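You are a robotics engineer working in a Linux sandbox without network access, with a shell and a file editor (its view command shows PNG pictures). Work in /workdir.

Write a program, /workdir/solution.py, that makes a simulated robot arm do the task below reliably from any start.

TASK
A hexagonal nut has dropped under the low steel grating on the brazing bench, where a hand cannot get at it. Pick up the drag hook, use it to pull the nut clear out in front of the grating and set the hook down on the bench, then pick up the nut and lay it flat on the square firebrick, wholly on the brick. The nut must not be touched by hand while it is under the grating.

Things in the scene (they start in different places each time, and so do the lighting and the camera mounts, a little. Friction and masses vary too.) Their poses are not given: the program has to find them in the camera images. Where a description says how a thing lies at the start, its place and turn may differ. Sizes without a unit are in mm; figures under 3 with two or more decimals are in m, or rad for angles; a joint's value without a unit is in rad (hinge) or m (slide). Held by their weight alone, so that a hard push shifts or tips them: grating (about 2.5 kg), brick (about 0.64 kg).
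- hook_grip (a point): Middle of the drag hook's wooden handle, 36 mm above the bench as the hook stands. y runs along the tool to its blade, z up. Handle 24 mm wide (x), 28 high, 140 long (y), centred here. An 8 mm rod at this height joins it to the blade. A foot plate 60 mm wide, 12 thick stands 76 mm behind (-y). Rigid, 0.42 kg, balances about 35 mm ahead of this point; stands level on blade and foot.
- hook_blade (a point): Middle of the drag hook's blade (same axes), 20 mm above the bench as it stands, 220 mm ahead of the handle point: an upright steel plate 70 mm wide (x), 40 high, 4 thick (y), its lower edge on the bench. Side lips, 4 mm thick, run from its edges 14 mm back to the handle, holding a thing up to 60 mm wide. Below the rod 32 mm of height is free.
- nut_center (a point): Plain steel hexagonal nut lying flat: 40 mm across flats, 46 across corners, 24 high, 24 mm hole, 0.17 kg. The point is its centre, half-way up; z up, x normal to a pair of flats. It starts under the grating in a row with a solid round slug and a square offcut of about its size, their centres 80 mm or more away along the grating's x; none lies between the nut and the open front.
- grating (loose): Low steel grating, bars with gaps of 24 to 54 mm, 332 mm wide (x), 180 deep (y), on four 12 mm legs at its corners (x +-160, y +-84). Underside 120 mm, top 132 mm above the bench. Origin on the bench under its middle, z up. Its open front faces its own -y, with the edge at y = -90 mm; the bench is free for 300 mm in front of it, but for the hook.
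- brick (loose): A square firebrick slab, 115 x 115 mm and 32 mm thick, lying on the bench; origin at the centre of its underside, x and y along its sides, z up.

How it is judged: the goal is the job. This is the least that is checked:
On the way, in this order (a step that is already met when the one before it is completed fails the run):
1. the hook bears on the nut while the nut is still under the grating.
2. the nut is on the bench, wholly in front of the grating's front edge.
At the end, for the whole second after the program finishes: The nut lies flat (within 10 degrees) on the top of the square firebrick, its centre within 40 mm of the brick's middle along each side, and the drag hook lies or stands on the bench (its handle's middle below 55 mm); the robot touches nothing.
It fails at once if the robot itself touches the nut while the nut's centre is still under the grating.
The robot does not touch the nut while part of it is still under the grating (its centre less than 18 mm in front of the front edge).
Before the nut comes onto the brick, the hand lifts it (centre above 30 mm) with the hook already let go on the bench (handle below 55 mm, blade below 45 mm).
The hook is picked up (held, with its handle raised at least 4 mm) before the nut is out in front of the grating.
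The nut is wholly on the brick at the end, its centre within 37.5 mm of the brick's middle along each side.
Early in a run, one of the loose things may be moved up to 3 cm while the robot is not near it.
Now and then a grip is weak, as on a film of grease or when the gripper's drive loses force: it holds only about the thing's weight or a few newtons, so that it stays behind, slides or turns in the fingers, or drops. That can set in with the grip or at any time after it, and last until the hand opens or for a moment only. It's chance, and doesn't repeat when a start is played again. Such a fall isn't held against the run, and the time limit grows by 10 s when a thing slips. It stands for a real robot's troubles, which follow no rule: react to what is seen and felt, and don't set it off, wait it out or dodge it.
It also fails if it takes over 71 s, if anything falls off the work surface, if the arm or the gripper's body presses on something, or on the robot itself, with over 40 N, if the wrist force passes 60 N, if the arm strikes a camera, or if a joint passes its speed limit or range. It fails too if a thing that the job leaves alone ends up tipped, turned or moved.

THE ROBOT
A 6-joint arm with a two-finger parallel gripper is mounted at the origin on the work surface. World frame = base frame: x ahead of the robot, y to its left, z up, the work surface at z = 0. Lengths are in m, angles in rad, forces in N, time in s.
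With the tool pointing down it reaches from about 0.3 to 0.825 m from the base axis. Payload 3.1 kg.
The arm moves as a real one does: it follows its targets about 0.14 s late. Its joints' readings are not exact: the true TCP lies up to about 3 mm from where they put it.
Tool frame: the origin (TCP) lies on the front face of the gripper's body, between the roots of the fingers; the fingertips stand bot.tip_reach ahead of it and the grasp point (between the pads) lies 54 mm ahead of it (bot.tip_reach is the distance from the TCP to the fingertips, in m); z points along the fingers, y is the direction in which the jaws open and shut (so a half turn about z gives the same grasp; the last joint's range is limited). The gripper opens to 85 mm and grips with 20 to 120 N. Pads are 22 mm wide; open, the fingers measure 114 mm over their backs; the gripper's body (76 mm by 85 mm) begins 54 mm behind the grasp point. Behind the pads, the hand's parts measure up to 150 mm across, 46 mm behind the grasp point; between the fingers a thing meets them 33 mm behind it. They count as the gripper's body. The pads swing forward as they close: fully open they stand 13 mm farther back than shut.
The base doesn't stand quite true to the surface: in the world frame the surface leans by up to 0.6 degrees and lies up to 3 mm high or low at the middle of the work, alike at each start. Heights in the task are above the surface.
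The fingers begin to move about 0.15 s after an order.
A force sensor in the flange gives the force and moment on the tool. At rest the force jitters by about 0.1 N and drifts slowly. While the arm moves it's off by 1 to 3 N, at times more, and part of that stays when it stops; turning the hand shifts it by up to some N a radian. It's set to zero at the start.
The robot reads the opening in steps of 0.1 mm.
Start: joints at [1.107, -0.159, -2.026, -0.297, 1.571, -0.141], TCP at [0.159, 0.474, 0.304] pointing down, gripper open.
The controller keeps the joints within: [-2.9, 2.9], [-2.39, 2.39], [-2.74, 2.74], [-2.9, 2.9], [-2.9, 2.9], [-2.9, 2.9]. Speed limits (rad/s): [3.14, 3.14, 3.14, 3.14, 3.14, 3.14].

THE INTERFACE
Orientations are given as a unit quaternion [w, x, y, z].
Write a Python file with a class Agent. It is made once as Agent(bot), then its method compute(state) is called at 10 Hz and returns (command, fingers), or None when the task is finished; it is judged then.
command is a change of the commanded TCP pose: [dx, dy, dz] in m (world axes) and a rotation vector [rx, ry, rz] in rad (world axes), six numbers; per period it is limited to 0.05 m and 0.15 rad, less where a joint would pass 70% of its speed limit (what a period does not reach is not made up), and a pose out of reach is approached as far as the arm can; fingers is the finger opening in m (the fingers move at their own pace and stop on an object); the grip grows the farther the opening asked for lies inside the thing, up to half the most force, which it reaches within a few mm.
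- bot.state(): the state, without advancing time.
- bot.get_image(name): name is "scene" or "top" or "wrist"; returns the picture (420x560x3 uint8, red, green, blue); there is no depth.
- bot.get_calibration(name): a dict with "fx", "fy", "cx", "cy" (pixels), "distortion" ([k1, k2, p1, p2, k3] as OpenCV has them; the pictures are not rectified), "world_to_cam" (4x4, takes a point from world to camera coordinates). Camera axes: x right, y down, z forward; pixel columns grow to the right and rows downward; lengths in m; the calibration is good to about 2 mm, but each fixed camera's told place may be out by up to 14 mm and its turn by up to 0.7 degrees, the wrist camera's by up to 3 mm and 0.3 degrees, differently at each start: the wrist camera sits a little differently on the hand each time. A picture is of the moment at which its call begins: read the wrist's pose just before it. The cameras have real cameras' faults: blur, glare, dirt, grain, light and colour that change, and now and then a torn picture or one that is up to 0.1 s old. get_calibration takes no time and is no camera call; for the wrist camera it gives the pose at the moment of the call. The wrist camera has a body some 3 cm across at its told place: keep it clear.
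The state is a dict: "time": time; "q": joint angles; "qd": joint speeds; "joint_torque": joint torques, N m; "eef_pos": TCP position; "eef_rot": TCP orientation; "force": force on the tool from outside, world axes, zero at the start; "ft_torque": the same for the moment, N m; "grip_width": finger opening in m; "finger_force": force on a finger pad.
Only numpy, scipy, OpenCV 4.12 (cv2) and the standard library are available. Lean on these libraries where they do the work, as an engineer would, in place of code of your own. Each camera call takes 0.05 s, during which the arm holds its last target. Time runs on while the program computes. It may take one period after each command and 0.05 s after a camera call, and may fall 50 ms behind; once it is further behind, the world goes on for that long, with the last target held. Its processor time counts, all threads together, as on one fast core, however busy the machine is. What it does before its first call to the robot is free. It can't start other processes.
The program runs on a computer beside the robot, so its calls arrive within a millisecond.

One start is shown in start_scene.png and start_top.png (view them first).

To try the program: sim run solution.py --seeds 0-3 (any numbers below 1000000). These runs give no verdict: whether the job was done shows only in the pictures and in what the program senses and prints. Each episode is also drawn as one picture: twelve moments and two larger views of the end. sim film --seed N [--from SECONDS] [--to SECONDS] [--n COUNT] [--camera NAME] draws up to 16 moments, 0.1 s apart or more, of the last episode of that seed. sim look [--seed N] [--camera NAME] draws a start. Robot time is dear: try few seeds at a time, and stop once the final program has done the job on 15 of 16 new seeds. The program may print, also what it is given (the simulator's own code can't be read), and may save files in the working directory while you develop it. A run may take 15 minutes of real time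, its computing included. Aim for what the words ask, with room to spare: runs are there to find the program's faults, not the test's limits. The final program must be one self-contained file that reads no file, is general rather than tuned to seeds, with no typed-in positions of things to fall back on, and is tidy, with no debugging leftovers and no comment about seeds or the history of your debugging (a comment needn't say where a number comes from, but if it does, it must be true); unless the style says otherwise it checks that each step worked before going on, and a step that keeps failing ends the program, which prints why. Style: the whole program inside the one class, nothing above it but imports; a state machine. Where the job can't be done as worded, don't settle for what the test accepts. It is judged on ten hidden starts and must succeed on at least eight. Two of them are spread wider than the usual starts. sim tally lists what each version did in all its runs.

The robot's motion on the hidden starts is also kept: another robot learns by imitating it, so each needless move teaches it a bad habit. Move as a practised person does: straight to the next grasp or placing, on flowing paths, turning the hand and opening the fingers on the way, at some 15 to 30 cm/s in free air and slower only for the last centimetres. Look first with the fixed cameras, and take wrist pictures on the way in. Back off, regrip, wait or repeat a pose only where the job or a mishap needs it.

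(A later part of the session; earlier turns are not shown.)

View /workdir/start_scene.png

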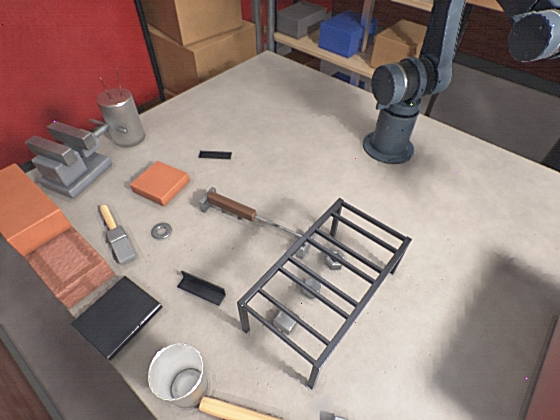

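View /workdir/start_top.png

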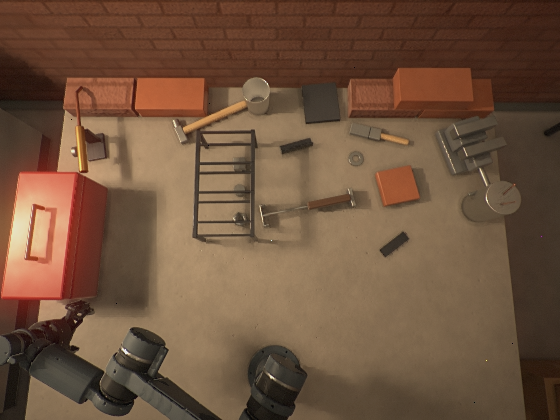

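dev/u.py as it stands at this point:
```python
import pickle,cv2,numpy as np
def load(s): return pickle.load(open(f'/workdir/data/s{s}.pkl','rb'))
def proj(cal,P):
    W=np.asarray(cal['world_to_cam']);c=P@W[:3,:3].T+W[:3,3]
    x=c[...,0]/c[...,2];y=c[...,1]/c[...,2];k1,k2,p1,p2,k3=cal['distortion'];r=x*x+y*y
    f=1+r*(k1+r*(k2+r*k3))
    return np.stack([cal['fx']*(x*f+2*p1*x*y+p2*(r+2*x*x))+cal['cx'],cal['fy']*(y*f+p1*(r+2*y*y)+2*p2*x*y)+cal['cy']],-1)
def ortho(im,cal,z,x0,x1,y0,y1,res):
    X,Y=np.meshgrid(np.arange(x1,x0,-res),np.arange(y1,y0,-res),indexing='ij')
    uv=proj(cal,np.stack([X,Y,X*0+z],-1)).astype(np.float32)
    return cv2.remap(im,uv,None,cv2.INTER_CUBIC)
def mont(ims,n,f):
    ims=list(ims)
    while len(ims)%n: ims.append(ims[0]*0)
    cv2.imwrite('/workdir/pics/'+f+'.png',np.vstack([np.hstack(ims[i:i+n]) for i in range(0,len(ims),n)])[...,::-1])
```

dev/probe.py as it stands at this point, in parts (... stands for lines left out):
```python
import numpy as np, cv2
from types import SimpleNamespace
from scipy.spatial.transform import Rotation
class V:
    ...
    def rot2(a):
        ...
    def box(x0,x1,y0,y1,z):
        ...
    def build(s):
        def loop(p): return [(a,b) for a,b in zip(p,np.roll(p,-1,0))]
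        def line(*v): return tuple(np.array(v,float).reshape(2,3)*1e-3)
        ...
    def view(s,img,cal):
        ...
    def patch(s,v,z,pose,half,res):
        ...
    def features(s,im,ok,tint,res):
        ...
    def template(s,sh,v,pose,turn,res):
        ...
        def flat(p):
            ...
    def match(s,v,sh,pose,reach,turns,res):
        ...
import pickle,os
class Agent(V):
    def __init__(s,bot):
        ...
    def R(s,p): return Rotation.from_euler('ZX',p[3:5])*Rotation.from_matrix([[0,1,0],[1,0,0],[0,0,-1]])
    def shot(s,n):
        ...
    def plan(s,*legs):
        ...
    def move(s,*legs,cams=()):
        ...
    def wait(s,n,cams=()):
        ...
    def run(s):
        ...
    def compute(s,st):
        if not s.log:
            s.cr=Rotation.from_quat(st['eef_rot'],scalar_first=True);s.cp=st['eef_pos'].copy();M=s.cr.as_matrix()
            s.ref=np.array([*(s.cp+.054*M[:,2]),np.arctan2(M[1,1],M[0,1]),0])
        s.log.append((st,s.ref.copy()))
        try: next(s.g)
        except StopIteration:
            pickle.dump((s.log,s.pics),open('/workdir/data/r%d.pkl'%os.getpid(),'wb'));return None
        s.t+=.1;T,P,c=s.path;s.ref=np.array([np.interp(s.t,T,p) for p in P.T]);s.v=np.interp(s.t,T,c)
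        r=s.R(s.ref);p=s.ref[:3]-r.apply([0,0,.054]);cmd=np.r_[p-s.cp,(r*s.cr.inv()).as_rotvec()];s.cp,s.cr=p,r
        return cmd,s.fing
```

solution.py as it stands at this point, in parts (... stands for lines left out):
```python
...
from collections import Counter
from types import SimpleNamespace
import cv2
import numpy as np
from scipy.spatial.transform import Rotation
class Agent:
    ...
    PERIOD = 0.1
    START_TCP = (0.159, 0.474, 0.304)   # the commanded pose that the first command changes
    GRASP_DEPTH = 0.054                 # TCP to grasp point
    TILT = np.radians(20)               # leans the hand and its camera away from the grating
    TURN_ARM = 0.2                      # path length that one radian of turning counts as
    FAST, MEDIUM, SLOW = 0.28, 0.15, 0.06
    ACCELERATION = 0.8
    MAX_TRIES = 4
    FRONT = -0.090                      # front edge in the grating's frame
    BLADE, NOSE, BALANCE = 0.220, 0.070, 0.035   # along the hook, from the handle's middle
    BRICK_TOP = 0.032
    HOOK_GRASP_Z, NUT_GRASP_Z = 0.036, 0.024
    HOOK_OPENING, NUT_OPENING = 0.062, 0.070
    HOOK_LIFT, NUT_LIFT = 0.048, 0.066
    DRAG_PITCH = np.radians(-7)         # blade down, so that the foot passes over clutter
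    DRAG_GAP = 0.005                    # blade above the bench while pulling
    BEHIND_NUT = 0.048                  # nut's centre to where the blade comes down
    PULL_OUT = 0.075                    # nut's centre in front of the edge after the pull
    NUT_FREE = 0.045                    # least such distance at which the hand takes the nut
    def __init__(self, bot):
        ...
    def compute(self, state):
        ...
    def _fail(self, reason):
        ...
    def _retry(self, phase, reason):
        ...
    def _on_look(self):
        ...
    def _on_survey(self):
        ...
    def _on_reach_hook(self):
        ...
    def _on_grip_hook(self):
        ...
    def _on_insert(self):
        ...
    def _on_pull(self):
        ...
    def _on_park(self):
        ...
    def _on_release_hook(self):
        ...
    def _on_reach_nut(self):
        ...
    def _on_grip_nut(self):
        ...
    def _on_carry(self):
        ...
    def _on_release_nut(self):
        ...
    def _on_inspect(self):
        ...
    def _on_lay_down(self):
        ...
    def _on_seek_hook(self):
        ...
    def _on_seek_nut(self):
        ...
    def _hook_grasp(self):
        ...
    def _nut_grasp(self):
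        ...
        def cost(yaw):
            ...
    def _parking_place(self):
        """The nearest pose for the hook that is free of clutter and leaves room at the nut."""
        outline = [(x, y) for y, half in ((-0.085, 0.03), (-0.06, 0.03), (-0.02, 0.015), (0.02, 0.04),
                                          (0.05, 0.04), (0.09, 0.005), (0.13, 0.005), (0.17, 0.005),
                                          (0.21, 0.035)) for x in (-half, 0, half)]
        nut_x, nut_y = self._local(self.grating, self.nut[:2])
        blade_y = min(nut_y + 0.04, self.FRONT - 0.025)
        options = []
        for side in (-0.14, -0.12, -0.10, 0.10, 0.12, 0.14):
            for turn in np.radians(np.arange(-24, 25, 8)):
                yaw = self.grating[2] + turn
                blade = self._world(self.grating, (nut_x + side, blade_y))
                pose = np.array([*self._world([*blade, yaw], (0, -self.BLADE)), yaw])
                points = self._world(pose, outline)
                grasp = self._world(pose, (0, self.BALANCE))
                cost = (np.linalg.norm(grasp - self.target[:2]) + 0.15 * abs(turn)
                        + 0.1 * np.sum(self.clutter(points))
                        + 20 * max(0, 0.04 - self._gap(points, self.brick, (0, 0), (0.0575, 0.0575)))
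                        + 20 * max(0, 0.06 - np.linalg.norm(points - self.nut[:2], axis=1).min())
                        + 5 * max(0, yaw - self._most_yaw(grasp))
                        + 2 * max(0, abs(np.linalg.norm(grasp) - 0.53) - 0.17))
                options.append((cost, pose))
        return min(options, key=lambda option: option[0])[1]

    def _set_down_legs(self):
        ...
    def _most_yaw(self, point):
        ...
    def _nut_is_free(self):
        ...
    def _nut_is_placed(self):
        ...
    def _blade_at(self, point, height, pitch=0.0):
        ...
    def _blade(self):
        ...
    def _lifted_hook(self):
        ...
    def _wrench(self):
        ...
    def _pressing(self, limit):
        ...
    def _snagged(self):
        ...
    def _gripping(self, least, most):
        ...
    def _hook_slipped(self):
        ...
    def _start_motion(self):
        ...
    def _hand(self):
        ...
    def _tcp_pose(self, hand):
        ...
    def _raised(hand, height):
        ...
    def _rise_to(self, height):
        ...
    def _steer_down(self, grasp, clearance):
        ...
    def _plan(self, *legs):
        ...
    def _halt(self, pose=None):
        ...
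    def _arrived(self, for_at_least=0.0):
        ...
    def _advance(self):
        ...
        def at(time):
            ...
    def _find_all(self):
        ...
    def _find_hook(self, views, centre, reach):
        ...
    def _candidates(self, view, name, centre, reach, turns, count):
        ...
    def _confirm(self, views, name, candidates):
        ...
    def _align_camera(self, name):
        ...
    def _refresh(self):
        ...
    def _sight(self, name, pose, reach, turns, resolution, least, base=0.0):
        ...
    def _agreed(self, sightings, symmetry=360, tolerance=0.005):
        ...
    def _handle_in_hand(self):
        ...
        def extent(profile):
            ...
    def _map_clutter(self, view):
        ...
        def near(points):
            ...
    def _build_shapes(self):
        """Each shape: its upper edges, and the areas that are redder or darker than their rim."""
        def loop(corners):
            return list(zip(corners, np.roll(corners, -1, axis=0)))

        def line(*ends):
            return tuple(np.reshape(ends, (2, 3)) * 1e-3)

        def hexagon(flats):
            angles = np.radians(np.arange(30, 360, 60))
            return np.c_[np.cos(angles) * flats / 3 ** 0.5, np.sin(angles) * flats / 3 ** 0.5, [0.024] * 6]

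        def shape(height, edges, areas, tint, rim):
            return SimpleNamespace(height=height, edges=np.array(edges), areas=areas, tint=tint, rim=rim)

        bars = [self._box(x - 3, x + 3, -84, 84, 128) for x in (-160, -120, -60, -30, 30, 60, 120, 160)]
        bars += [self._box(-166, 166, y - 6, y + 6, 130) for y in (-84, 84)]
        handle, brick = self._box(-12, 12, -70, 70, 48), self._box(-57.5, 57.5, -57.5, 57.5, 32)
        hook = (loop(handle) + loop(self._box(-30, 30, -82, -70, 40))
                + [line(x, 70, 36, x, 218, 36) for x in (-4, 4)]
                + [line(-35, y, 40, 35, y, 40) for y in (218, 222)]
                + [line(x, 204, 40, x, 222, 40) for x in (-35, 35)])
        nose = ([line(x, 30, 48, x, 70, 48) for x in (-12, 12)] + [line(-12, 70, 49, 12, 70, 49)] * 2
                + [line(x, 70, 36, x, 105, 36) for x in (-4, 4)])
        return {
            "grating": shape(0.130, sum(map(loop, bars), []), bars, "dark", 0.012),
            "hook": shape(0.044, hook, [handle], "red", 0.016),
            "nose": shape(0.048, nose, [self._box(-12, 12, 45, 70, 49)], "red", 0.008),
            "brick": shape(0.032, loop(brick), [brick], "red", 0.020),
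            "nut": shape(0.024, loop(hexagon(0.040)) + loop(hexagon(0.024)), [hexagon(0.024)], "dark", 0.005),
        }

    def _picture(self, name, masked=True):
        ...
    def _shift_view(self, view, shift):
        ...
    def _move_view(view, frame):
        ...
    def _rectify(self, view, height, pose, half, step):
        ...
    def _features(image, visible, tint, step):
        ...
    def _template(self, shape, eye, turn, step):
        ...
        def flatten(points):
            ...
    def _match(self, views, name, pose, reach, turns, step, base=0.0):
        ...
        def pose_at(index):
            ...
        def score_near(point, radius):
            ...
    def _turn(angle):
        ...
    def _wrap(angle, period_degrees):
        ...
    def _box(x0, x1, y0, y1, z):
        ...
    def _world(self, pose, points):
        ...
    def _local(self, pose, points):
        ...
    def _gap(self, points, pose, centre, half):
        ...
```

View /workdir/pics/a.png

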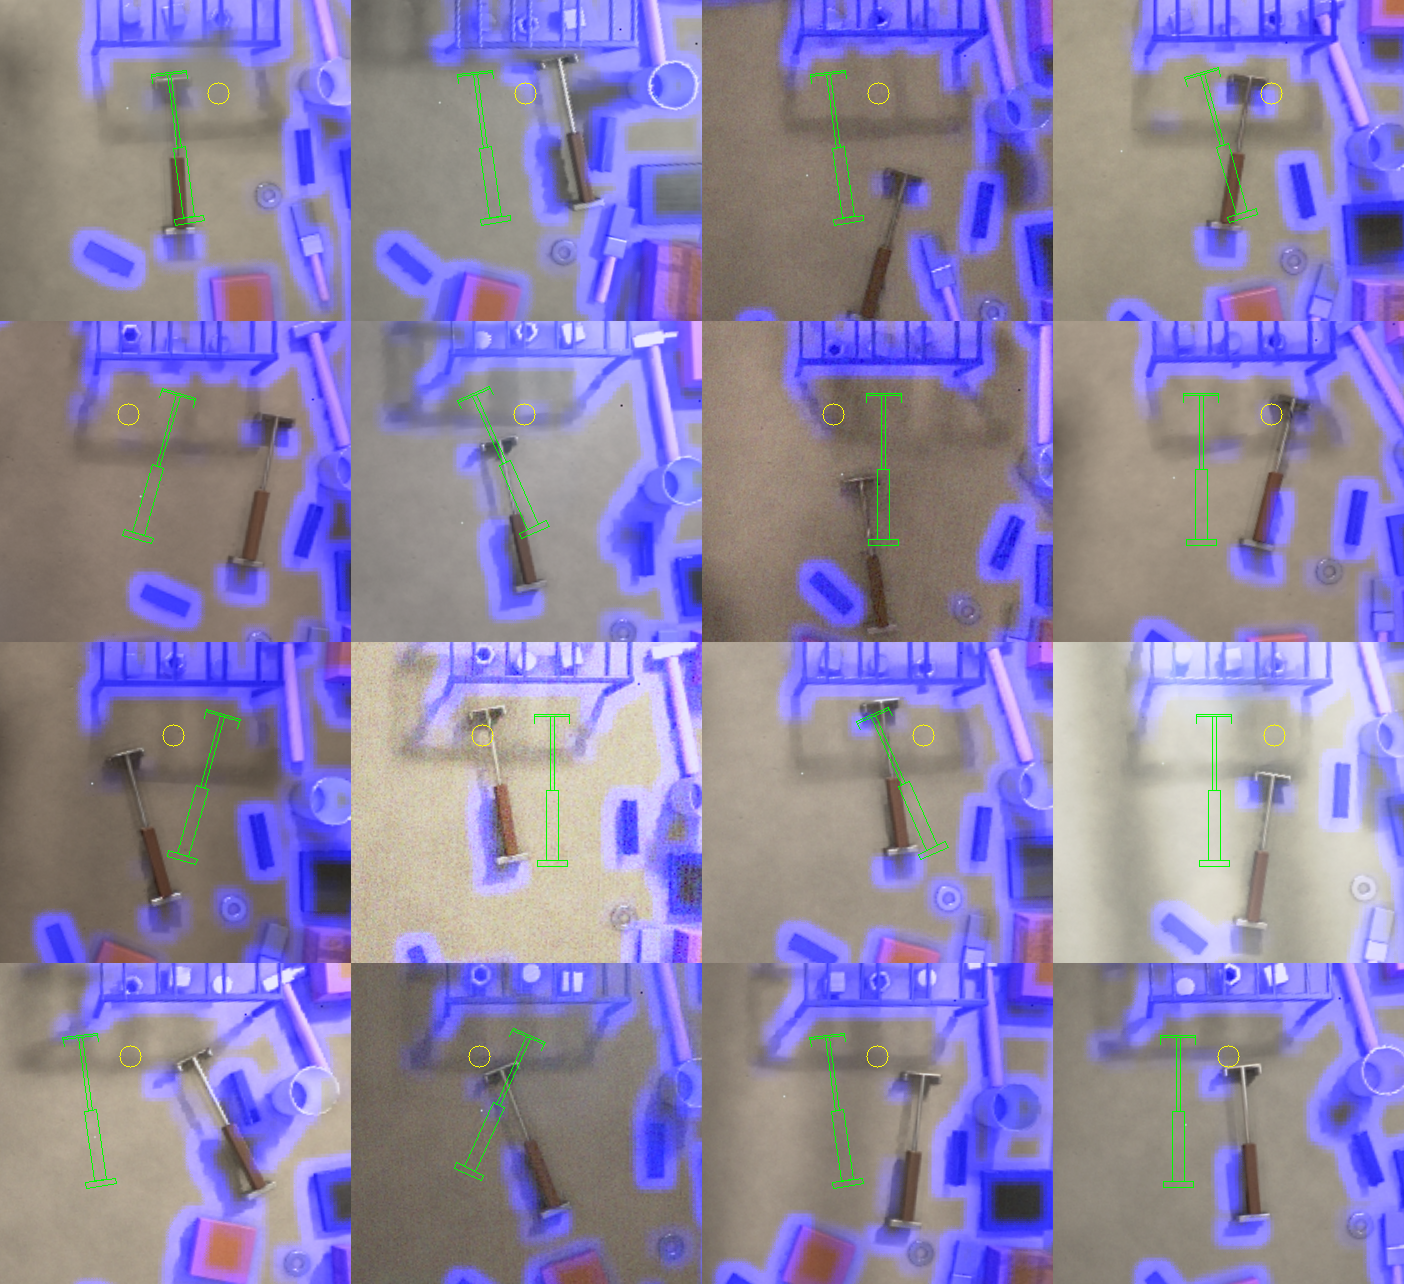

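```bash
cd /workdir; python3 - <<'E'
s=open('/workdir/solution.py').read()
s=s.replace('''line(x, 30, 48, x, 70, 48) for x in (-12, 12)] + [line(-12, 70, 49, 12, 70, 49)] * 2
                + [line(x, 70, 36, x, 105, 36)''','''line(x, 25, 47, x, 70, 47) for x in (-12, 12)] + [line(-12, 70, 49, 12, 70, 49)] * 2
                + [line(x, 70, 36, x, 145, 36)''')
s=s.replace('''self.target[:2]) + 0.15 * abs(turn)''','''self.target[:2]) + 0.25 * abs(turn)
                        + 0.2 * np.linalg.norm(grasp)''')
open('/workdir/solution.py','w').write(s)
E
python3 dev/t4.py | tail -62 | cut -c1-90 | grep None | awk 'NR%2==0'
cat > dev/tail.py <<'E'

import pickle, os
_Base = Agent
class _Bot:
    def __init__(s,b): s.b=b; s.pics=[]; s.tip_reach=b.tip_reach
    def state(s): return s.b.state()
    def get_calibration(s,n): return s.b.get_calibration(n)
    def get_image(s,n):
        st=s.b.state();c=s.b.get_calibration(n);im=s.b.get_image(n);s.pics.append((n,st,c,im));return im
class Agent(_Base):
    def __init__(s,bot):
        super().__init__(_Bot(bot)); s.log=[]; s.last=None; s.ev=[]; s.inj=None
    def _match(s,views,name,*a,**k):
        m=super()._match(views,name,*a,**k)
        if s.phase!='look': s.ev.append((s.state['time'],s.phase,'+'.join(v.name for v in views),name,(m.pose*[1e3,1e3,57.3]).round(1),round(m.score,2)))
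        return m
    def _handle_in_hand(s):
        h=super()._handle_in_hand(); s.ev.append((s.state['time'],s.phase,'wrist','handle',None if h is None else (h*1e3).round(2),0)); return h
    def compute(s,st):
        r=super().compute(st)
        if s.phase!=s.last:
            print('%s@%.1f'%(s.phase,st['time']),end=' '); s.last=s.phase
        s.log.append((st,s.target.copy(),s.phase))
        if r is not None and INJECT:
            ph,tick,kind=INJECT
            if s.inj is None and s.phase==ph and s.ticks>=tick: s.inj=[st['time'],st['grip_width'],True]
            if s.inj and s.inj[2]:
                if r[1]>0.01 or st['time']>s.inj[0]+kind[1]: s.inj[2]=False
                else: r=(r[0],s.inj[1]+kind[0])
        if r is None:
            print(); print('pid',os.getpid(),'G',(s.grating*[1e3,1e3,57.3]).round(),'nut on brick',(s._local(s.brick,s.nut[:2])*1e3).round())
            pickle.dump((s.log,s.bot.pics,s.ev),open('/workdir/data/r%d.pkl'%os.getpid(),'wb'))
        return r
E
cat > dev/go.sh <<'E'
#!/bin/bash
cd /workdir; (cat solution.py; echo "INJECT=${2:-None}"; cat dev/tail.py) > dev/logged.py
sim run dev/logged.py --seeds $1 | tee /tmp/out.txt
awk '/^seed [0-9]+:/{s=$2;sub(":","",s)} /pid/{print "mv data/r"$2".pkl data/L"s".pkl"}' /tmp/out.txt | sh
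E
chmod +x dev/go.sh
cat > dev/show.py <<'E'
from u import *;import sys
from scipy.spatial.transform import Rotation
np.set_printoptions(precision=1,suppress=True,linewidth=200)
log,pics,ev=pickle.load(open('/workdir/data/L%s.pkl'%sys.argv[1],'rb'))
t0,t1=(float(sys.argv[3]),float(sys.argv[4])) if len(sys.argv)>3 else (0,99)
if 'l' in sys.argv[2]:
  for st,ref,ph in log:
    if not t0<=st['time']<=t1: continue
    r=Rotation.from_quat(st['eef_rot'],scalar_first=True);g=st['eef_pos']+r.apply([0,0,.054])
    print('%.2f'%st['time'],ph,ref*[1e3,1e3,1e3,57.3,57.3],g*1e3,st['force'],'%.2f %.1f %.0f'%(st['ft_torque'][0],st['grip_width']*1e3,st['finger_force']))
if 'e' in sys.argv[2]:
  for e in ev:
    if t0<=e[0]<=t1: print('%.2f'%e[0],*e[1:])
if 'p' in sys.argv[2]:
  P=[p for p in pics if t0<=p[1]['time']<=t1];P=[P[i] for i in sorted(set(np.linspace(0,len(P)-1,12).astype(int)))]
  mont([cv2.putText(p[3].copy(),'%.2f'%p[1]['time'],(5,20),0,.7,(255,255,0),2) for p in P],3,'a')
E
dev/go.sh 0-1; python3 dev/show.py 0 le
```

```text
4.06 [489.9 -14.1 197.6   0.2  22.1] [ 494.6 -158.     1.8] 0.33 None q6 -1.93 yaw-az 0.03
4.36 [486.9 -60.7 176.1  -0.2  22.7] [ 488.5 -156.5   -0.1] 0.77 None q6 -2.02 yaw-az 0.12
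4.66 [483.9 -98.9 151.5   0.   22.8] [ 489.  -163.1    0.6] 0.78 None q6 -2.10 yaw-az 0.20
4.96 [ 483.5 -129.6  126.9   -0.    22.6] [ 488.6 -158.9    0.2] 0.67 None q6 -2.16 yaw-az
5.26 [ 482.7 -136.8   97.4   -0.    22.7] [ 488.6 -158.9    0.3] 0.70 None q6 -2.17 yaw-az
5.96 [ 481.2 -135.7   80.7    0.    22.8] [ 489.  -159.     0.8] 0.71 None q6 -2.17 yaw-az
6.86 [ 491.2 -123.9   43.6    1.3   22.7] [ 488.5 -159.3    0.1] 0.76 None q6 -2.16 yaw-az
7.16 [ 491.5 -123.5   43.5    1.3   22.8] [ 488.6 -159.4    0.1] 0.76 None q6 -2.16 yaw-az
7.46 [ 491.5 -123.7   43.5    1.1   22.8] [ 488.8 -159.1   -2.6] 0.73 None q6 -2.16 yaw-az
4.00 [545.8 109.1 204.6 -19.1  22.8] [ 489.1 -111.2  341.8] 0.01 None q6 -1.29 yaw-az -0.5
4.30 [540.5  63.3 192.1 -18.9  22.8] [ 516.1 -122.9  337.5] 0.16 None q6 -1.39 yaw-az -0.4
4.60 [536.   12.9 181.8 -19.1  22.8] [ 519.3 -135.9  340.6] 0.32 None q6 -1.50 yaw-az -0.3
4.90 [529.6 -33.4 168.  -18.9  22.8] [ 521.7 -129.2  340.8] 0.36 None q6 -1.60 yaw-az -0.2
5.20 [524.2 -81.2 153.8 -19.   22.9] [ 501.5 -186.5  341.2] 0.59 None q6 -1.69 yaw-az -0.1
5.50 [ 520.7 -125.1  138.9  -19.1   22.9] [ 498.9 -193.7  341.2] 0.60 None q6 -1.78 yaw-az
5.80 [ 518.1 -155.2  115.4  -19.3   22.8] [ 498.8 -194.9  341.1] 0.44 None q6 -1.83 yaw-az
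6.10 [ 519.3 -157.    90.2  -19.1   22.8] [ 499.  -194.3  340.8] 0.61 None q6 -1.83 yaw-az
7.40 [ 512.1 -160.4   45.6  -19.    22.8] [ 499.5 -195.4  341.5] 0.63 None q6 -1.85 yaw-az
7.70 [ 511.7 -162.3   43.7  -19.2   22.8] [ 499.4 -195.8  341.5] 0.62 None q6 -1.85 yaw-az
8.00 [ 511.6 -162.3   43.6  -19.2   22.8] [ 499.3 -195.8  341.5] 0.63 None q6 -1.85 yaw-az
seed 0: ran (21.99 s, 0.59 s of it while the program computed)
  peaks (forces smoothed over 0.04 s; joint_speed as a share of its limit): {'wrist_N': 5.93, 'joint_speed': 0.52}
  printed:
    survey@0.0 reach_hook@3.1 grip_hook@4.6 insert@5.1 6.8 s: the blade came down on something; trying again.
    7.0 s: the hook slipped in the fingers; trying again.
    lay_down@6.8 seek_hook@7.6 reach_hook@8.8 grip_hook@9.9 insert@10.4 11.4 s: the hook slipped in the fingers; trying again.
    lay_down@11.4 seek_hook@12.1 reach_hook@13.2 grip_hook@14.3 insert@14.8 15.8 s: the hook slipped in the fingers; trying again.
    lay_down@15.8 seek_hook@16.5 reach_hook@17.6 grip_hook@18.7 insert@19.2 Giving up at 20.6 s: the hook slipped in the fingers, 4 times.
    failed@20.6 
    pid 15639 G [491. 191.  -2.] nut on brick [ 11. 564.]
seed 1: ran (17.57 s, 0.37 s of it while the program computed)
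  peaks (forces smoothed over 0.04 s; joint_speed as a share of its limit): {'wrist_N': 6.06, 'joint_speed': 0.37}
  printed:
    survey@0.0 reach_hook@3.2 grip_hook@4.4 insert@4.9 pull@6.6 park@8.3 release_hook@9.8 reach_nut@10.1 grip_nut@12.2 carry@12.6 release_nut@15.2 inspect@15.5 done@16.2 
    pid 15640 G [561. 198.   4.] nut on brick [1. 2.]
seed 0 drawn, picture: /workdir/pics/film_20_0.png
seed 1 drawn, picture: /workdir/pics/film_20_1.png
2 run
0.00 survey [162.  471.4 249.8 -18.4   0.1] [155.9 471.3 244.7] [0. 0. 0.] -0.00 85.4 0
0.79 survey [171.1 463.8 249.  -18.    0.4] [155.9 471.2 244.8] [-0.2  0.1 -0.5] 0.01 85.4 0
0.89 survey [186.2 451.  247.8 -17.5   1. ] [157.2 471.1 247.4] [-0.8  0.5 -0.3] 0.03 85.1 0
0.99 survey [207.4 433.2 246.2 -16.8   1.8] [166.3 465.3 248.3] [-1.   1.3 -0.2] 0.04 84.9 0
1.09 survey [233.4 411.2 244.1 -15.9   2.8] [180.8 453.6 247.2] [-1.4  1.   0.2] 0.03 84.9 0
1.19 survey [259.9 388.9 242.  -15.    3.7] [200.6 437.5 245.9] [-1.1  0.9  0.1] 0.04 84.9 0
1.29 survey [286.4 366.6 239.9 -14.1   4.7] [225.  417.4 244.1] [-1.8  0.1  0.3] -0.01 84.9 0
1.39 survey [312.8 344.2 237.8 -13.2   5.7] [251.  395.8 242.1] [-1.   1.2  0. ] -0.02 84.9 0
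1.49 survey [339.3 321.9 235.7 -12.3   6.7] [277.4 373.7 240. ] [-0.5  1.   0.7] -0.03 84.9 0
1.59 survey [365.8 299.6 233.6 -11.4   7.7] [303.8 351.6 237.9] [-1.4  1.3  1.2] -0.04 84.9 0
1.69 survey [392.2 277.2 231.5 -10.5   8.6] [330.6 328.7 237.2] [-1.5 -0.   0.4] -0.06 84.9 0
1.79 survey [418.7 254.9 229.4  -9.6   9.6] [357.3 305.9 235.8] [-1.8  1.   1.1] -0.06 84.9 0
1.89 survey [444.3 231.7 227.   -8.7  10.6] [381.2 282.6 229.4] [-0.6  0.7  0.5] -0.07 84.9 0
1.99 survey [467.  205.7 223.6  -7.7  11.6] [407.1 260.3 227.1] [-1.3  0.9  1.3] -0.07 84.9 0
2.09 survey [485.9 177.  219.1  -6.8  12.6] [432.6 237.4 224.8] [-1.3  0.8  1.1] -0.07 84.9 0
2.24 survey [500.1 145.9 213.6  -5.8  13.6] [462.5 201.8 220.7] [-1.1  0.2  1.9] -0.10 84.9 0
2.39 survey [509.  113.1 207.   -4.9  14.6] [480.4 176.6 216.5] [-2.   0.1  1.3] -0.10 84.9 0
2.54 survey [512.7  79.4 199.7  -4.   15.4] [496.4 143.3 212.1] [-2.7  0.1  2.1] -0.13 84.9 0
2.69 survey [511.4  45.6 191.7  -3.1  16.2] [505.7 109.8 205.8] [-2.1  0.7  2. ] -0.11 84.9 0
2.84 survey [506.   12.3 183.4  -2.4  17. ] [509.4  79.9 199.5] [-1.9  0.3  2.3] -0.14 84.9 0
2.99 survey [498.9 -20.8 174.9  -1.6  17.7] [511.4  41.8 195.2] [-1.6 -2.3  3. ] -0.26 84.9 0
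3.14 reach_hook [492.5 -50.8 163.6  -1.   18.3] [506.4   9.  187.2] [-2.   0.3  2.8] -0.15 84.9 0
3.29 reach_hook [487.3 -75.  148.3  -0.4  18.8] [499.7 -20.1 178.5] [-2.2  0.2  2.7] -0.15 84.9 0
3.44 reach_hook [482.5 -97.2 132.3   0.1  19.2] [492.7 -54.5 167. ] [-2.8 -3.1  4.4] -0.37 72.8 0
3.59 reach_hook [ 479.8 -117.4  114.1    1.4   19.7] [486.  -77.  150.9] [-2.5  0.7  3.3] -0.16 62.0 0
3.74 reach_hook [ 480.9 -129.8   92.8    3.7   19.9] [481.7 -98.1 135. ] [-2.8 -0.   3.7] -0.17 62.0 0
3.89 reach_hook [ 482.3 -132.5   80.5    3.9   20. ] [ 478.3 -116.8  115.9] [-2.  -0.6  4.8] -0.20 62.0 0
4.04 reach_hook [ 485.9 -129.2   80.     1.7   20. ] [ 475.1 -129.7   92.8] [-3.7 -1.6  3.1] -0.32 62.0 0
4.14 reach_hook [ 488.1 -126.4   71.9    0.2   20. ] [ 477.1 -132.2   83.5] [-3.6 -0.5  1.3] -0.22 62.0 0
4.24 reach_hook [ 488.2 -126.1   56.7    0.1   20. ] [ 482.3 -133.7   80.9] [-2.7 -0.8  3.8] -0.22 62.0 0
4.34 reach_hook [ 488.2 -126.1   45.5    0.1   20. ] [ 487.3 -133.2   76.2] [-2.8 -0.6  3.7] -0.19 62.0 0
4.44 reach_hook [ 488.2 -126.1   39.3    0.1   20. ] [ 488.  -131.1   63.4] [-2.5 -0.3  2.6] -0.21 62.0 0
4.54 reach_hook [ 488.2 -126.1   36.     0.1   20. ] [ 488.3 -129.7   51.7] [-2.4  0.6  2.2] -0.20 62.0 0
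4.64 grip_hook [ 488.2 -126.1   36.     0.1   20. ] [ 488.4 -128.9   43.9] [-2.3 -0.4  2.5] -0.23 62.0 0
4.74 grip_hook [ 488.2 -126.1   36.     0.1   20. ] [ 488.1 -127.9   38.9] [-2.7 -0.4  2.6] -0.22 62.0 0
4.94 grip_hook [ 488.2 -126.1   36.     0.1   20. ] [ 488.1 -126.7   36.7] [-2.5 -0.   2.8] -0.20 41.3 0
5.04 grip_hook [ 488.2 -126.1   36.     0.1   20. ] [ 488.  -126.4   36.4] [-2.8 -0.5  2.8] -0.19 26.2 0
5.14 insert [ 488.2 -126.1   40.     0.1   20. ] [ 488.1 -126.4   36.5] [-3.7 -0.7  4.2] -0.26 23.3 59
5.29 insert [ 488.2 -126.1   51.9    0.1   20. ] [ 488.1 -126.4   36.5] [-3.  -0.7  4.3] -0.26 23.3 59
5.39 insert [ 489.2 -124.4   67.5    0.1   20. ] [ 486.4 -125.7   36.8] [-2.9 -0.4 -1.8] -0.67 23.3 59
5.49 insert [ 494.6 -114.6   80.6   -0.1   20. ] [ 484.1 -123.9   43.8] [-2.2 -0.8 -1.4] -0.49 23.3 59
5.64 insert [504.5 -96.7  84.   -0.3  20. ] [ 485.5 -121.2   60.5] [-3.3 -0.4 -2.1] -0.52 23.3 59
5.74 insert [515.3 -77.1  84.   -0.6  20. ] [ 490.4 -117.5   72.2] [-3.7 -4.4 -0.4] -0.87 23.3 59
5.84 insert [526.1 -57.5  84.   -0.9  20. ] [ 500.4 -101.5   79.9] [-1.1 -1.4 -1. ] -0.50 23.3 59
5.94 insert [536.9 -37.9  84.   -1.2  20. ] [509.7 -82.8  82.8] [-1.9 -0.3 -0.8] -0.45 23.3 59
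6.09 insert [547.7 -18.3  84.   -1.4  20. ] [523.2 -54.   83.8] [-2.2  1.5 -1.9] -0.36 23.3 59
6.19 insert [558.5   1.3  84.   -1.7  20. ] [531.9 -40.   83.8] [-2.9 -1.2 -1.3] -0.47 23.3 59
6.29 insert [568.3  19.1  83.7  -2.   19.8] [542.2 -24.5  83.9] [-3.2 -1.3 -0.9] -0.47 23.3 59
6.39 insert [572.5  28.9  79.8  -2.1  17.2] [552.8  -5.1  83.9] [-2.4 -0.5 -1.6] -0.44 23.3 59
6.54 insert [572.7  31.7  75.   -2.1  13.9] [564.5  23.1  83.7] [-2.8  3.4 -0.8] 0.09 23.3 59
6.64 insert [572.7  32.5  71.   -2.1  13. ] [568.7  27.2  80.7] [-1.8 -0.2 -1.2] -0.38 23.3 59
6.74 insert [572.7  32.5  65.4  -2.1  13. ] [570.1  31.9  76.4] [-2.7 -0.3 -1.8] -0.38 23.3 59
6.84 lay_down [572.5  33.8  64.1  -2.   13.9] [571.3  37.6  73.1] [-2.5  3.2 -1.7] 0.06 23.3 59
7.14 lay_down [572.5  33.8  57.9  -2.   15.3] [573.   33.8  66.3] [-2.4  0.4 -1.7] -0.28 23.3 59
7.24 lay_down [572.5  33.8  51.8  -2.   16.8] [573.5  35.5  65.3] [-1.8  0.5 -2. ] -0.30 23.3 59
7.34 lay_down [572.5  33.8  45.6  -2.   18.2] [573.8  35.4  60.9] [-1.7 -0.6 -1.3] -0.36 23.3 59
7.44 lay_down [572.5  33.8  39.6  -2.   19.6] [572.9  35.   53.9] [-2.6  0.6 -2.1] -0.36 23.3 59
7.54 lay_down [572.5  33.8  38.   -2.   20. ] [572.6  34.4  47.4] [-2.1  0.7 -1.6] -0.40 23.3 59
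7.64 seek_hook [572.1  33.8  41.3  -2.1  19.1] [572.1  33.8  41.3] [-2.3 -0.  -2.1] -0.46 23.3 59
7.74 seek_hook [572.1  33.8  41.3  -2.1  19.1] [571.8  33.1  38.8] [-2.3  0.5 -1.7] -0.30 23.3 59
7.84 seek_hook [572.1  33.8  41.3  -2.1  19.1] [572.2  32.7  39.4] [-2.1  0.1  3.1] -0.18 29.2 0
7.94 seek_hook [572.1  33.8  45.3  -2.1  19.1] [571.9  32.3  39.2] [-2.2  0.1  2.7] -0.20 44.0 0
8.04 seek_hook [572.1  33.8  57.3  -2.1  19.1] [571.9  32.6  40.3] [-2.4  0.4  1.9] -0.20 58.9 0
8.14 seek_hook [572.1  33.8  77.3  -2.1  19.1] [571.9  33.   44.6] [-2.7 -0.1  1.9] -0.22 62.0 0
8.24 seek_hook [572.1  34.1  97.5  -2.1  19.1] [570.3  33.8  53.7] [-2.2 -0.1  1.9] -0.22 62.0 0
8.34 seek_hook [572.3  35.  109.6  -2.1  19.4] [568.6  34.4  68.9] [-2.8 -0.4  2.4] -0.22 62.0 0
8.44 seek_hook [572.6  37.4 111.   -2.   20. ] [569.5  34.4  88.5] [-2.7 -0.3  3.1] -0.19 62.0 0
8.54 seek_hook [572.6  37.5 111.   -2.   20. ] [570.   35.1 102.4] [-2.2  0.   3.4] -0.17 62.0 0
8.64 seek_hook [572.6  37.5 111.   -2.   20. ] [570.2  36.9 107.5] [-2.6 -0.6  2.6] -0.21 62.0 0
8.79 reach_hook [572.9  36.4 107.7  -2.3  20. ] [570.9  37.7 109.1] [-2.1 -0.1  2.4] -0.21 62.0 0
9.09 reach_hook [572.9  36.2 100.8  -2.3  20. ] [571.8  37.8 110.3] [-2.9 -0.3  2.6] -0.21 62.0 0
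9.24 reach_hook [572.8  35.9  86.   -2.3  20. ] [573.4  37.6 111. ] [-2.5  0.1  3.5] -0.18 62.0 0
9.39 reach_hook [572.8  35.8  68.5  -2.3  20. ] [575.7  37.2 105.2] [-2.6  0.1  4.6] -0.16 62.0 0
9.54 reach_hook [572.8  35.8  53.7  -2.3  20. ] [573.9  37.   88. ] [-2.3 -0.1  3.1] -0.18 62.0 0
9.64 reach_hook [572.8  35.8  44.   -2.3  20. ] [574.   36.8  74.2] [-1.3 -1.1  3.3] -0.21 62.0 0
9.74 reach_hook [572.8  35.8  38.1  -2.3  20. ] [573.4  36.7  59.2] [-2.5  0.   2.5] -0.19 62.0 0
9.84 reach_hook [572.8  35.8  36.   -2.3  20. ] [573.2  36.7  48.2] [-2.2  0.1  3.1] -0.21 62.0 0
9.94 grip_hook [572.8  35.8  36.   -2.3  20. ] [572.9  36.6  41. ] [-2.4  0.2  2.3] -0.21 62.0 0
10.04 grip_hook [572.8  35.8  36.   -2.3  20. ] [572.8  36.4  37.5] [-2.6  0.3  2.6] -0.20 62.0 0
10.24 grip_hook [572.8  35.8  36.   -2.3  20. ] [572.8  36.1  36.4] [-2.1  0.2  3.2] -0.20 41.3 0
10.34 grip_hook [572.8  35.8  36.   -2.3  20. ] [572.7  36.   36.3] [-2.1  0.   3. ] -0.19 26.2 0
10.44 insert [572.8  35.8  40.   -2.3  20. ] [572.8  35.9  36.4] [-2.4 -0.4  3.8] -0.30 23.3 60
10.59 insert [572.8  35.8  51.9  -2.3  20. ] [572.8  35.9  36.4] [-2.   0.1  4.4] -0.14 23.3 60
10.69 insert [572.8  35.6  67.7  -2.3  20. ] [571.4  36.   36.6] [-2.  -0.3 -1.7] -0.52 23.3 59
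10.79 insert [572.8  34.2  81.5  -2.3  20. ] [569.8  36.4  44.4] [-2.9 -1.  -1.8] -0.48 23.3 59
10.94 insert [572.7  31.2  82.1  -2.1  18.7] [568.2  36.6  60.5] [-2.2 -0.2 -2.9] -0.45 23.3 59
11.04 insert [572.8  33.7  76.7  -2.1  15.2] [568.7  35.7  71.4] [-2.   0.4 -0.2] -0.28 23.3 59
11.14 insert [572.8  35.5  73.3  -2.1  13. ] [570.5  31.2  77.3] [-2.4 -0.   0.2] -0.38 23.3 59
11.24 insert [572.8  35.5  69.8  -2.1  13. ] [570.1  25.3  75.5] [-3.8 -2.8 -3.9] -0.70 23.3 59
11.39 lay_down [572.1  33.6  71.7  -2.2  14.2] [572.1  33.6  75.1] [-2.3  0.1 -2.5] -0.33 23.3 59
11.54 lay_down [572.1  33.6  64.9  -2.2  15.4] [572.7  33.5  71.9] [-2.2 -0.4 -3.2] -0.39 23.3 59
11.64 lay_down [572.1  33.6  58.   -2.2  16.5] [573.5  35.6  72.7] [-2.8  0.9 -0.2] -0.17 23.3 59
11.74 lay_down [572.1  33.6  51.2  -2.2  17.7] [573.   35.   67.6] [-2.  -1.  -1.6] -0.35 23.3 59
11.84 lay_down [572.1  33.6  44.3  -2.2  18.9] [572.1  34.8  60. ] [-2.6 -0.5 -1.6] -0.36 23.3 59
11.94 lay_down [572.1  33.6  39.   -2.2  19.8] [571.9  34.3  52.9] [-1.8  0.1 -1.6] -0.37 23.3 59
12.04 lay_down [572.1  33.6  38.   -2.2  20. ] [571.7  33.9  46. ] [-2.5 -0.1 -1.7] -0.41 23.3 59
12.14 seek_hook [571.4  33.6  40.5  -2.3  19.4] [571.4  33.6  40.5] [-2.1 -0.3 -2.1] -0.47 23.3 59
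12.24 seek_hook [571.4  33.6  40.5  -2.3  19.4] [571.3  33.5  38.5] [-2.3  0.  -1.9] -0.45 23.3 59
12.34 seek_hook [571.4  33.6  40.5  -2.3  19.4] [571.5  33.7  39. ] [-2.4  0.8  3.4] -0.14 29.2 0
12.44 seek_hook [571.4  33.6  44.5  -2.3  19.4] [571.3  33.4  38.7] [-2.6  0.7  2.8] -0.19 44.0 0
12.54 seek_hook [571.4  33.6  56.5  -2.3  19.4] [571.1  33.1  39.1] [-2.3  0.4  2.1] -0.21 58.9 0
12.64 seek_hook [571.4  33.6  76.4  -2.3  19.4] [571.2  32.8  43.5] [-2.5  0.2  2. ] -0.22 62.0 0
12.74 seek_hook [571.5  33.7  96.3  -2.3  19.5] [569.6  33.   52.7] [-2.2 -0.2  2.1] -0.23 62.0 0
12.84 seek_hook [571.6  33.8 108.3  -2.3  19.6] [568.   33.4  68. ] [-3.1  0.1  1.9] -0.22 62.0 0
12.94 seek_hook [572.1  34.2 111.   -2.2  20. ] [568.9  33.2  87.4] [-2.1 -0.3  3.1] -0.20 62.0 0
13.04 seek_hook [572.1  34.2 111.   -2.2  20. ] [569.4  33.2 101.2] [-1.8 -0.1  3.8] -0.17 62.0 0
13.19 reach_hook [571.9  33.4 107.6  -2.3  20. ] [570.   34.2 108.1] [-2.2 -0.   2.7] -0.22 62.0 0
13.49 reach_hook [571.9  33.3 101.   -2.4  20. ] [571.1  34.5 110. ] [-3.   0.1  2.5] -0.19 62.0 0
13.64 reach_hook [572.   33.2  86.4  -2.5  20. ] [572.4  34.3 110.7] [-2.6 -0.5  2.8] -0.21 62.0 0
13.79 reach_hook [572.   33.1  68.9  -2.6  20. ] [574.7  33.9 105.3] [-2.5 -0.4  4.8] -0.15 62.0 0
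13.94 reach_hook [572.   33.1  54.   -2.6  20. ] [573.1  34.3  88.6] [-3.2  0.3  3.7] -0.17 62.0 0
14.04 reach_hook [572.   33.1  44.2  -2.6  20. ] [573.1  33.9  74.7] [-2.6  0.3  3.1] -0.20 62.0 0
14.14 reach_hook [572.   33.1  38.3  -2.6  20. ] [572.6  33.8  59.7] [-2.2  0.5  2.2] -0.20 62.0 0
14.24 reach_hook [572.   33.1  36.   -2.6  20. ] [572.4  33.8  48.5] [-2.4 -0.1  2.6] -0.21 62.0 0
14.34 grip_hook [572.   33.1  36.   -2.6  20. ] [572.2  33.7  41.2] [-2.3 -0.1  2.6] -0.21 62.0 0
14.44 grip_hook [572.   33.1  36.   -2.6  20. ] [572.   33.5  37.6] [-2.1 -0.1  2.4] -0.22 62.0 0
14.64 grip_hook [572.   33.1  36.   -2.6  20. ] [571.9  33.3  36.4] [-2.3 -0.4  2.7] -0.20 41.3 0
14.74 grip_hook [572.   33.1  36.   -2.6  20. ] [571.8  33.3  36.3] [-2.2 -0.1  2.6] -0.22 26.2 0
14.84 insert [572.   33.1  40.   -2.6  20. ] [571.9  33.3  36.4] [-2.6 -0.8  3.7] -0.31 23.3 59
14.99 insert [572.   33.1  51.9  -2.6  20. ] [571.9  33.3  36.4] [-2.2 -0.1  4.2] -0.19 23.3 59
15.09 insert [572.   33.   67.7  -2.5  20. ] [570.5  33.4  36.7] [-2.8  0.1 -1.6] -0.51 23.3 59
15.19 insert [572.1  32.2  81.3  -2.4  20. ] [569.   33.8  44.4] [-1.2  0.2 -1.5] -0.46 23.3 59
15.34 insert [572.6  30.8  82.1  -2.1  18.7] [567.4  34.   60.4] [-2.7 -0.1 -3.2] -0.47 23.3 59
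15.44 insert [572.7  33.4  76.8  -2.1  15.3] [568.2  33.6  71.3] [-2.2  0.8 -0.4] -0.28 23.3 59
15.54 insert [572.8  35.3  73.4  -2.1  13. ] [570.4  29.2  77.4] [-1.9 -0.4 -0.1] -0.37 23.3 59
15.64 insert [572.8  35.3  69.9  -2.1  13. ] [570.   24.6  75.6] [-2.3 -3.1 -3.9] -0.79 23.3 59
15.79 lay_down [571.9  34.7  71.7  -2.1  14.3] [571.9  34.7  75.2] [-2.2  4.2 -2.5] 0.04 23.3 59
15.94 lay_down [571.9  34.7  64.9  -2.1  15.4] [572.5  33.2  71.9] [-2.6  0.7 -3.1] -0.41 23.3 59
16.04 lay_down [571.9  34.7  58.   -2.1  16.6] [573.4  35.7  72.8] [-2.3 -0.4 -1. ] -0.29 23.3 59
16.14 lay_down [571.9  34.7  51.1  -2.1  17.8] [573.1  36.1  68. ] [-1.9 -0.3 -1.7] -0.36 23.3 59
16.24 lay_down [571.9  34.7  44.2  -2.1  18.9] [572.   36.   60.2] [-2.1 -0.  -1.6] -0.33 23.3 59
16.34 lay_down [571.9  34.7  39.   -2.1  19.8] [571.8  35.5  53. ] [-2.  -0.4 -1.3] -0.37 23.3 59
16.44 lay_down [571.9  34.7  38.   -2.1  20. ] [571.5  35.1  46. ] [-2.7 -0.4 -1.6] -0.41 23.3 59
16.54 seek_hook [571.2  34.8  40.4  -2.2  19.4] [571.2  34.8  40.4] [-2.4  0.1 -1.9] -0.45 23.3 59
16.64 seek_hook [571.2  34.8  40.4  -2.2  19.4] [571.1  34.6  38.5] [-2.5  0.2 -1.7] -0.45 23.3 59
16.74 seek_hook [571.2  34.8  40.4  -2.2  19.4] [571.3  34.9  39. ] [-2.5  0.7  3.1] -0.16 29.2 0
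16.84 seek_hook [571.2  34.8  44.5  -2.2  19.4] [571.1  34.6  38.7] [-1.9  0.3  2.7] -0.19 44.0 0
16.94 seek_hook [571.2  34.8  56.5  -2.2  19.4] [570.9  34.2  39.1] [-2.5 -0.2  1.7] -0.22 58.9 0
17.04 seek_hook [571.2  34.8  76.4  -2.2  19.4] [571.   34.   43.5] [-2.4 -0.2  2.5] -0.20 62.0 0
17.14 seek_hook [571.3  34.8  96.3  -2.2  19.5] [569.4  34.2  52.7] [-1.9  0.5  2. ] -0.22 62.0 0
17.24 seek_hook [571.4  35.  108.3  -2.2  19.6] [567.8  34.5  68. ] [-2.5 -0.5  1.8] -0.23 62.0 0
17.34 seek_hook [571.9  35.5 111.   -2.1  20. ] [568.7  34.4  87.3] [-2.1 -0.3  2.7] -0.18 62.0 0
17.44 seek_hook [571.9  35.5 111.   -2.1  20. ] [569.2  34.3 101.2] [-2.5 -0.5  2.8] -0.17 62.0 0
17.59 reach_hook [571.8  34.8 107.6  -2.3  20. ] [569.7  35.3 108.1] [-2.5  0.2  2.1] -0.23 62.0 0
17.89 reach_hook [571.8  34.7 101.   -2.3  20. ] [570.9  35.6 110. ] [-2.6  0.5  2.4] -0.19 62.0 0
18.04 reach_hook [571.8  34.5  86.4  -2.4  20. ] [572.4  35.4 110.8] [-2.   0.1  3.6] -0.17 62.0 0
18.19 reach_hook [571.8  34.5  68.9  -2.5  20. ] [574.6  35.1 105.3] [-2.8 -0.8  4.1] -0.18 62.0 0
18.34 reach_hook [571.8  34.5  54.   -2.5  20. ] [572.9  35.5  88.5] [-2.5 -0.   4. ] -0.17 62.0 0
18.44 reach_hook [571.8  34.5  44.2  -2.5  20. ] [572.9  35.4  74.7] [-2.8  0.6  3.1] -0.19 62.0 0
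18.54 reach_hook [571.8  34.5  38.3  -2.5  20. ] [572.4  35.4  59.7] [-2.6  0.2  3. ] -0.20 62.0 0
18.64 reach_hook [571.8  34.5  36.   -2.5  20. ] [572.2  35.4  48.5] [-2.7  0.3  2.7] -0.21 62.0 0
18.74 grip_hook [571.8  34.5  36.   -2.5  20. ] [571.9  35.5  41.2] [-2.5 -0.3  2.9] -0.22 62.0 0
18.84 grip_hook [571.8  34.5  36.   -2.5  20. ] [571.7  35.5  37.6] [-2.5  0.3  2.5] -0.20 62.0 0
19.04 grip_hook [571.8  34.5  36.   -2.5  20. ] [571.7  34.8  36.4] [-2.  -0.4  2.8] -0.22 41.3 0
19.14 grip_hook [571.8  34.5  36.   -2.5  20. ] [571.6  34.6  36.3] [-2.1 -0.3  2.9] -0.20 26.2 0
19.24 insert [571.8  34.5  40.   -2.5  20. ] [571.8  34.6  36.4] [-2.2 -0.4  3.9] -0.29 23.3 60
19.39 insert [571.8  34.5  51.9  -2.5  20. ] [571.8  34.7  36.4] [-2.   0.4  3.2] -0.17 23.3 59
19.49 insert [571.8  34.3  67.7  -2.5  20. ] [570.4  34.7  36.7] [-2.  -0.4 -1.9] -0.48 23.3 59
19.59 insert [572.   33.2  81.4  -2.4  20. ] [568.8  35.1  44.4] [-2.1  0.5 -2.4] -0.45 23.3 59
19.74 insert [572.6  30.9  82.1  -2.1  18.8] [567.2  35.3  60.4] [-2.9  0.1 -2.5] -0.46 23.3 59
19.84 insert [572.7  33.4  76.8  -2.1  15.3] [568.   34.6  71.4] [-2.7  0.6 -1.1] -0.27 23.3 59
19.94 insert [572.8  35.2  73.4  -2.1  13. ] [570.3  30.1  77.3] [-2.  -0.  -0.2] -0.37 23.3 59
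20.04 insert [572.8  35.2  69.9  -2.1  13. ] [569.9  24.5  75.6] [-3.6 -3.3 -3.2] -0.80 23.3 59
20.19 insert [572.8  35.2  66.9  -2.1  13. ] [571.8  34.1  75. ] [-2.3  2.7 -2. ] -0.09 23.3 59
20.29 insert [572.8  35.2  63.9  -2.1  13. ] [572.7  33.3  72.6] [-2.6  0.7 -1.8] -0.25 23.3 59
20.39 insert [572.8  35.2  60.9  -2.1  13. ] [573.4  33.5  69.4] [-2.1  0.2 -1.6] -0.25 23.3 59
20.49 insert [572.8  35.2  57.9  -2.1  13. ] [573.9  34.4  66.4] [-2.5  0.1 -2.4] -0.28 23.3 59
20.64 failed [572.8  35.2  57.9  -2.1  13. ] [573.1  35.7  61.8] [-2.   0.1 -2.5] -0.24 23.3 59
2.09 survey wrist grating [500.1 182.2  -2.4] 0.29
2.09 survey wrist nut [418.2 149.4  -2.7] 0.27
2.24 survey wrist grating [490.2 191.3  -1.9] 0.36
2.24 survey wrist nut [577.7 167.6  28.2] 0.45
2.39 survey wrist grating [490.7 191.3  -2.1] 0.44
2.39 survey wrist nut [578.2 167.2  30.3] 0.44
2.54 survey wrist grating [490.6 187.9  -1.9] 0.38
2.54 survey wrist nut [578.1 167.3  27.7] 0.38
2.69 survey wrist grating [490.7 191.1  -2.1] 0.32
2.69 survey wrist nut [577.6 167.6  25.4] 0.44
2.84 survey wrist grating [491.1 190.3  -2.2] 0.3
2.84 survey wrist nut [577.2 167.1  25.2] 0.47
2.99 survey wrist grating [491.4 189.2  -2.1] 0.21
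2.99 survey wrist nut [576.8 166.8  24.5] 0.43
3.14 survey scene grating [488.8 190.8  -2.3] 0.9
3.29 reach_hook wrist nose [ 484.8 -158.9    4.3] 0.44
3.44 reach_hook wrist nose [ 484.5 -166.8    4.4] 0.69
3.59 reach_hook wrist nose [ 483.7 -169.     4.5] 0.76
3.74 reach_hook wrist nose [ 488.2 -163.2    0.1] 0.79
3.89 reach_hook wrist nose [ 488.4 -159.     0. ] 0.78
4.74 grip_hook scene grating [490.2 190.7  -2.2] 0.91
4.74 grip_hook top grating [488.  190.9  -2.4] 0.72
4.74 grip_hook scene+top nut [576.9 166.6  32. ] 0.44
5.14 grip_hook wrist handle [38.7 22.8] 0
5.49 insert wrist handle [38.8 22.6] 0
5.94 insert wrist handle [38.8 22.8] 0
6.39 insert wrist handle [38.8 21.8] 0
6.84 insert wrist handle [39.3 19.9] 0
6.84 insert scene grating [490.1 190.9  -2.1] 0.85
6.84 insert top grating [490.8 190.7  -2.5] 0.68
6.84 insert scene+top nut [576.3 166.6  30.6] 0.38
6.99 insert wrist handle [39.  19.8] 0
8.64 seek_hook wrist nose [571.6   1.1  -2.4] 0.59
8.79 seek_hook wrist nose [571.6   0.6  -2.3] 0.58
8.79 seek_hook scene grating [490.  190.9  -2.1] 0.85
8.79 seek_hook top grating [490.7 190.7  -2.5] 0.67
8.79 seek_hook scene+top nut [590.7 202.1   6.2] 0.34
8.79 reach_hook wrist nose [571.4   0.9  -2.4] 0.61
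9.09 reach_hook wrist nose [571.4   0.7  -2.3] 0.59
9.24 reach_hook wrist nose [571.2   0.9  -2.5] 0.59
9.39 reach_hook wrist nose [571.2   0.6  -2.6] 0.6
10.04 grip_hook scene grating [490.1 191.   -2.1] 0.85
10.04 grip_hook top grating [490.7 190.6  -2.5] 0.68
10.04 grip_hook scene+top nut [590.6 202.1   6.9] 0.33
10.44 grip_hook wrist handle [35.6 22.3] 0
10.79 insert wrist handle [35.7 23. ] 0
11.24 insert wrist handle [24.1 20. ] 0
11.39 insert wrist handle None 0
13.04 seek_hook wrist nose [570.4  -2.   -2.3] 0.62
13.19 seek_hook wrist nose [570.3  -1.9  -2.3] 0.6
13.19 seek_hook scene grating [490.1 190.9  -2.1] 0.85
13.19 seek_hook top grating [490.7 190.8  -2.5] 0.67
13.19 seek_hook scene+top nut [577.9 168.5  25.6] 0.35
13.19 reach_hook wrist nose [570.4  -1.9  -2.5] 0.64
13.49 reach_hook wrist nose [570.4  -1.8  -2.6] 0.62
13.64 reach_hook wrist nose [574.2  -1.6   1.2] 0.62
13.79 reach_hook wrist nose [571.5  -2.   -1.4] 0.64
14.44 grip_hook scene grating [490.1 190.9  -2.1] 0.85
14.44 grip_hook top grating [490.7 190.6  -2.5] 0.68
14.44 grip_hook scene+top nut [577.4 168.5  26.9] 0.36
14.84 grip_hook wrist handle [35.8 22.4] 0
15.19 insert wrist handle [35.9 23. ] 0
15.64 insert wrist handle [25.2 19.6] 0
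15.79 insert wrist handle None 0
17.44 seek_hook wrist nose [570.4  -0.6  -2.3] 0.61
17.59 seek_hook wrist nose [570.3  -0.5  -2.3] 0.6
17.59 seek_hook scene grating [490.  190.9  -2.1] 0.85
17.59 seek_hook top grating [490.7 190.8  -2.5] 0.67
17.59 seek_hook scene+top nut [577.4 168.5  29.8] 0.35
17.59 reach_hook wrist nose [570.3  -0.5  -2.4] 0.61
17.89 reach_hook wrist nose [570.3  -0.5  -2.5] 0.62
18.04 reach_hook wrist nose [574.   -0.4   1.4] 0.61
18.19 reach_hook wrist nose [571.5  -0.5  -1.4] 0.62
18.84 grip_hook scene grating [490.1 190.9  -2.1] 0.85
18.84 grip_hook top grating [490.7 190.6  -2.5] 0.68
18.84 grip_hook scene+top nut [577.6 168.5  27.5] 0.37
19.24 grip_hook wrist handle [35.9 22.5] 0
19.59 insert wrist handle [35.9 22.9] 0
20.04 insert wrist handle [35.7 22.6] 0
20.49 insert wrist handle [36.  19.5] 0
20.64 insert wrist handle [35.9 20.8] 0
```

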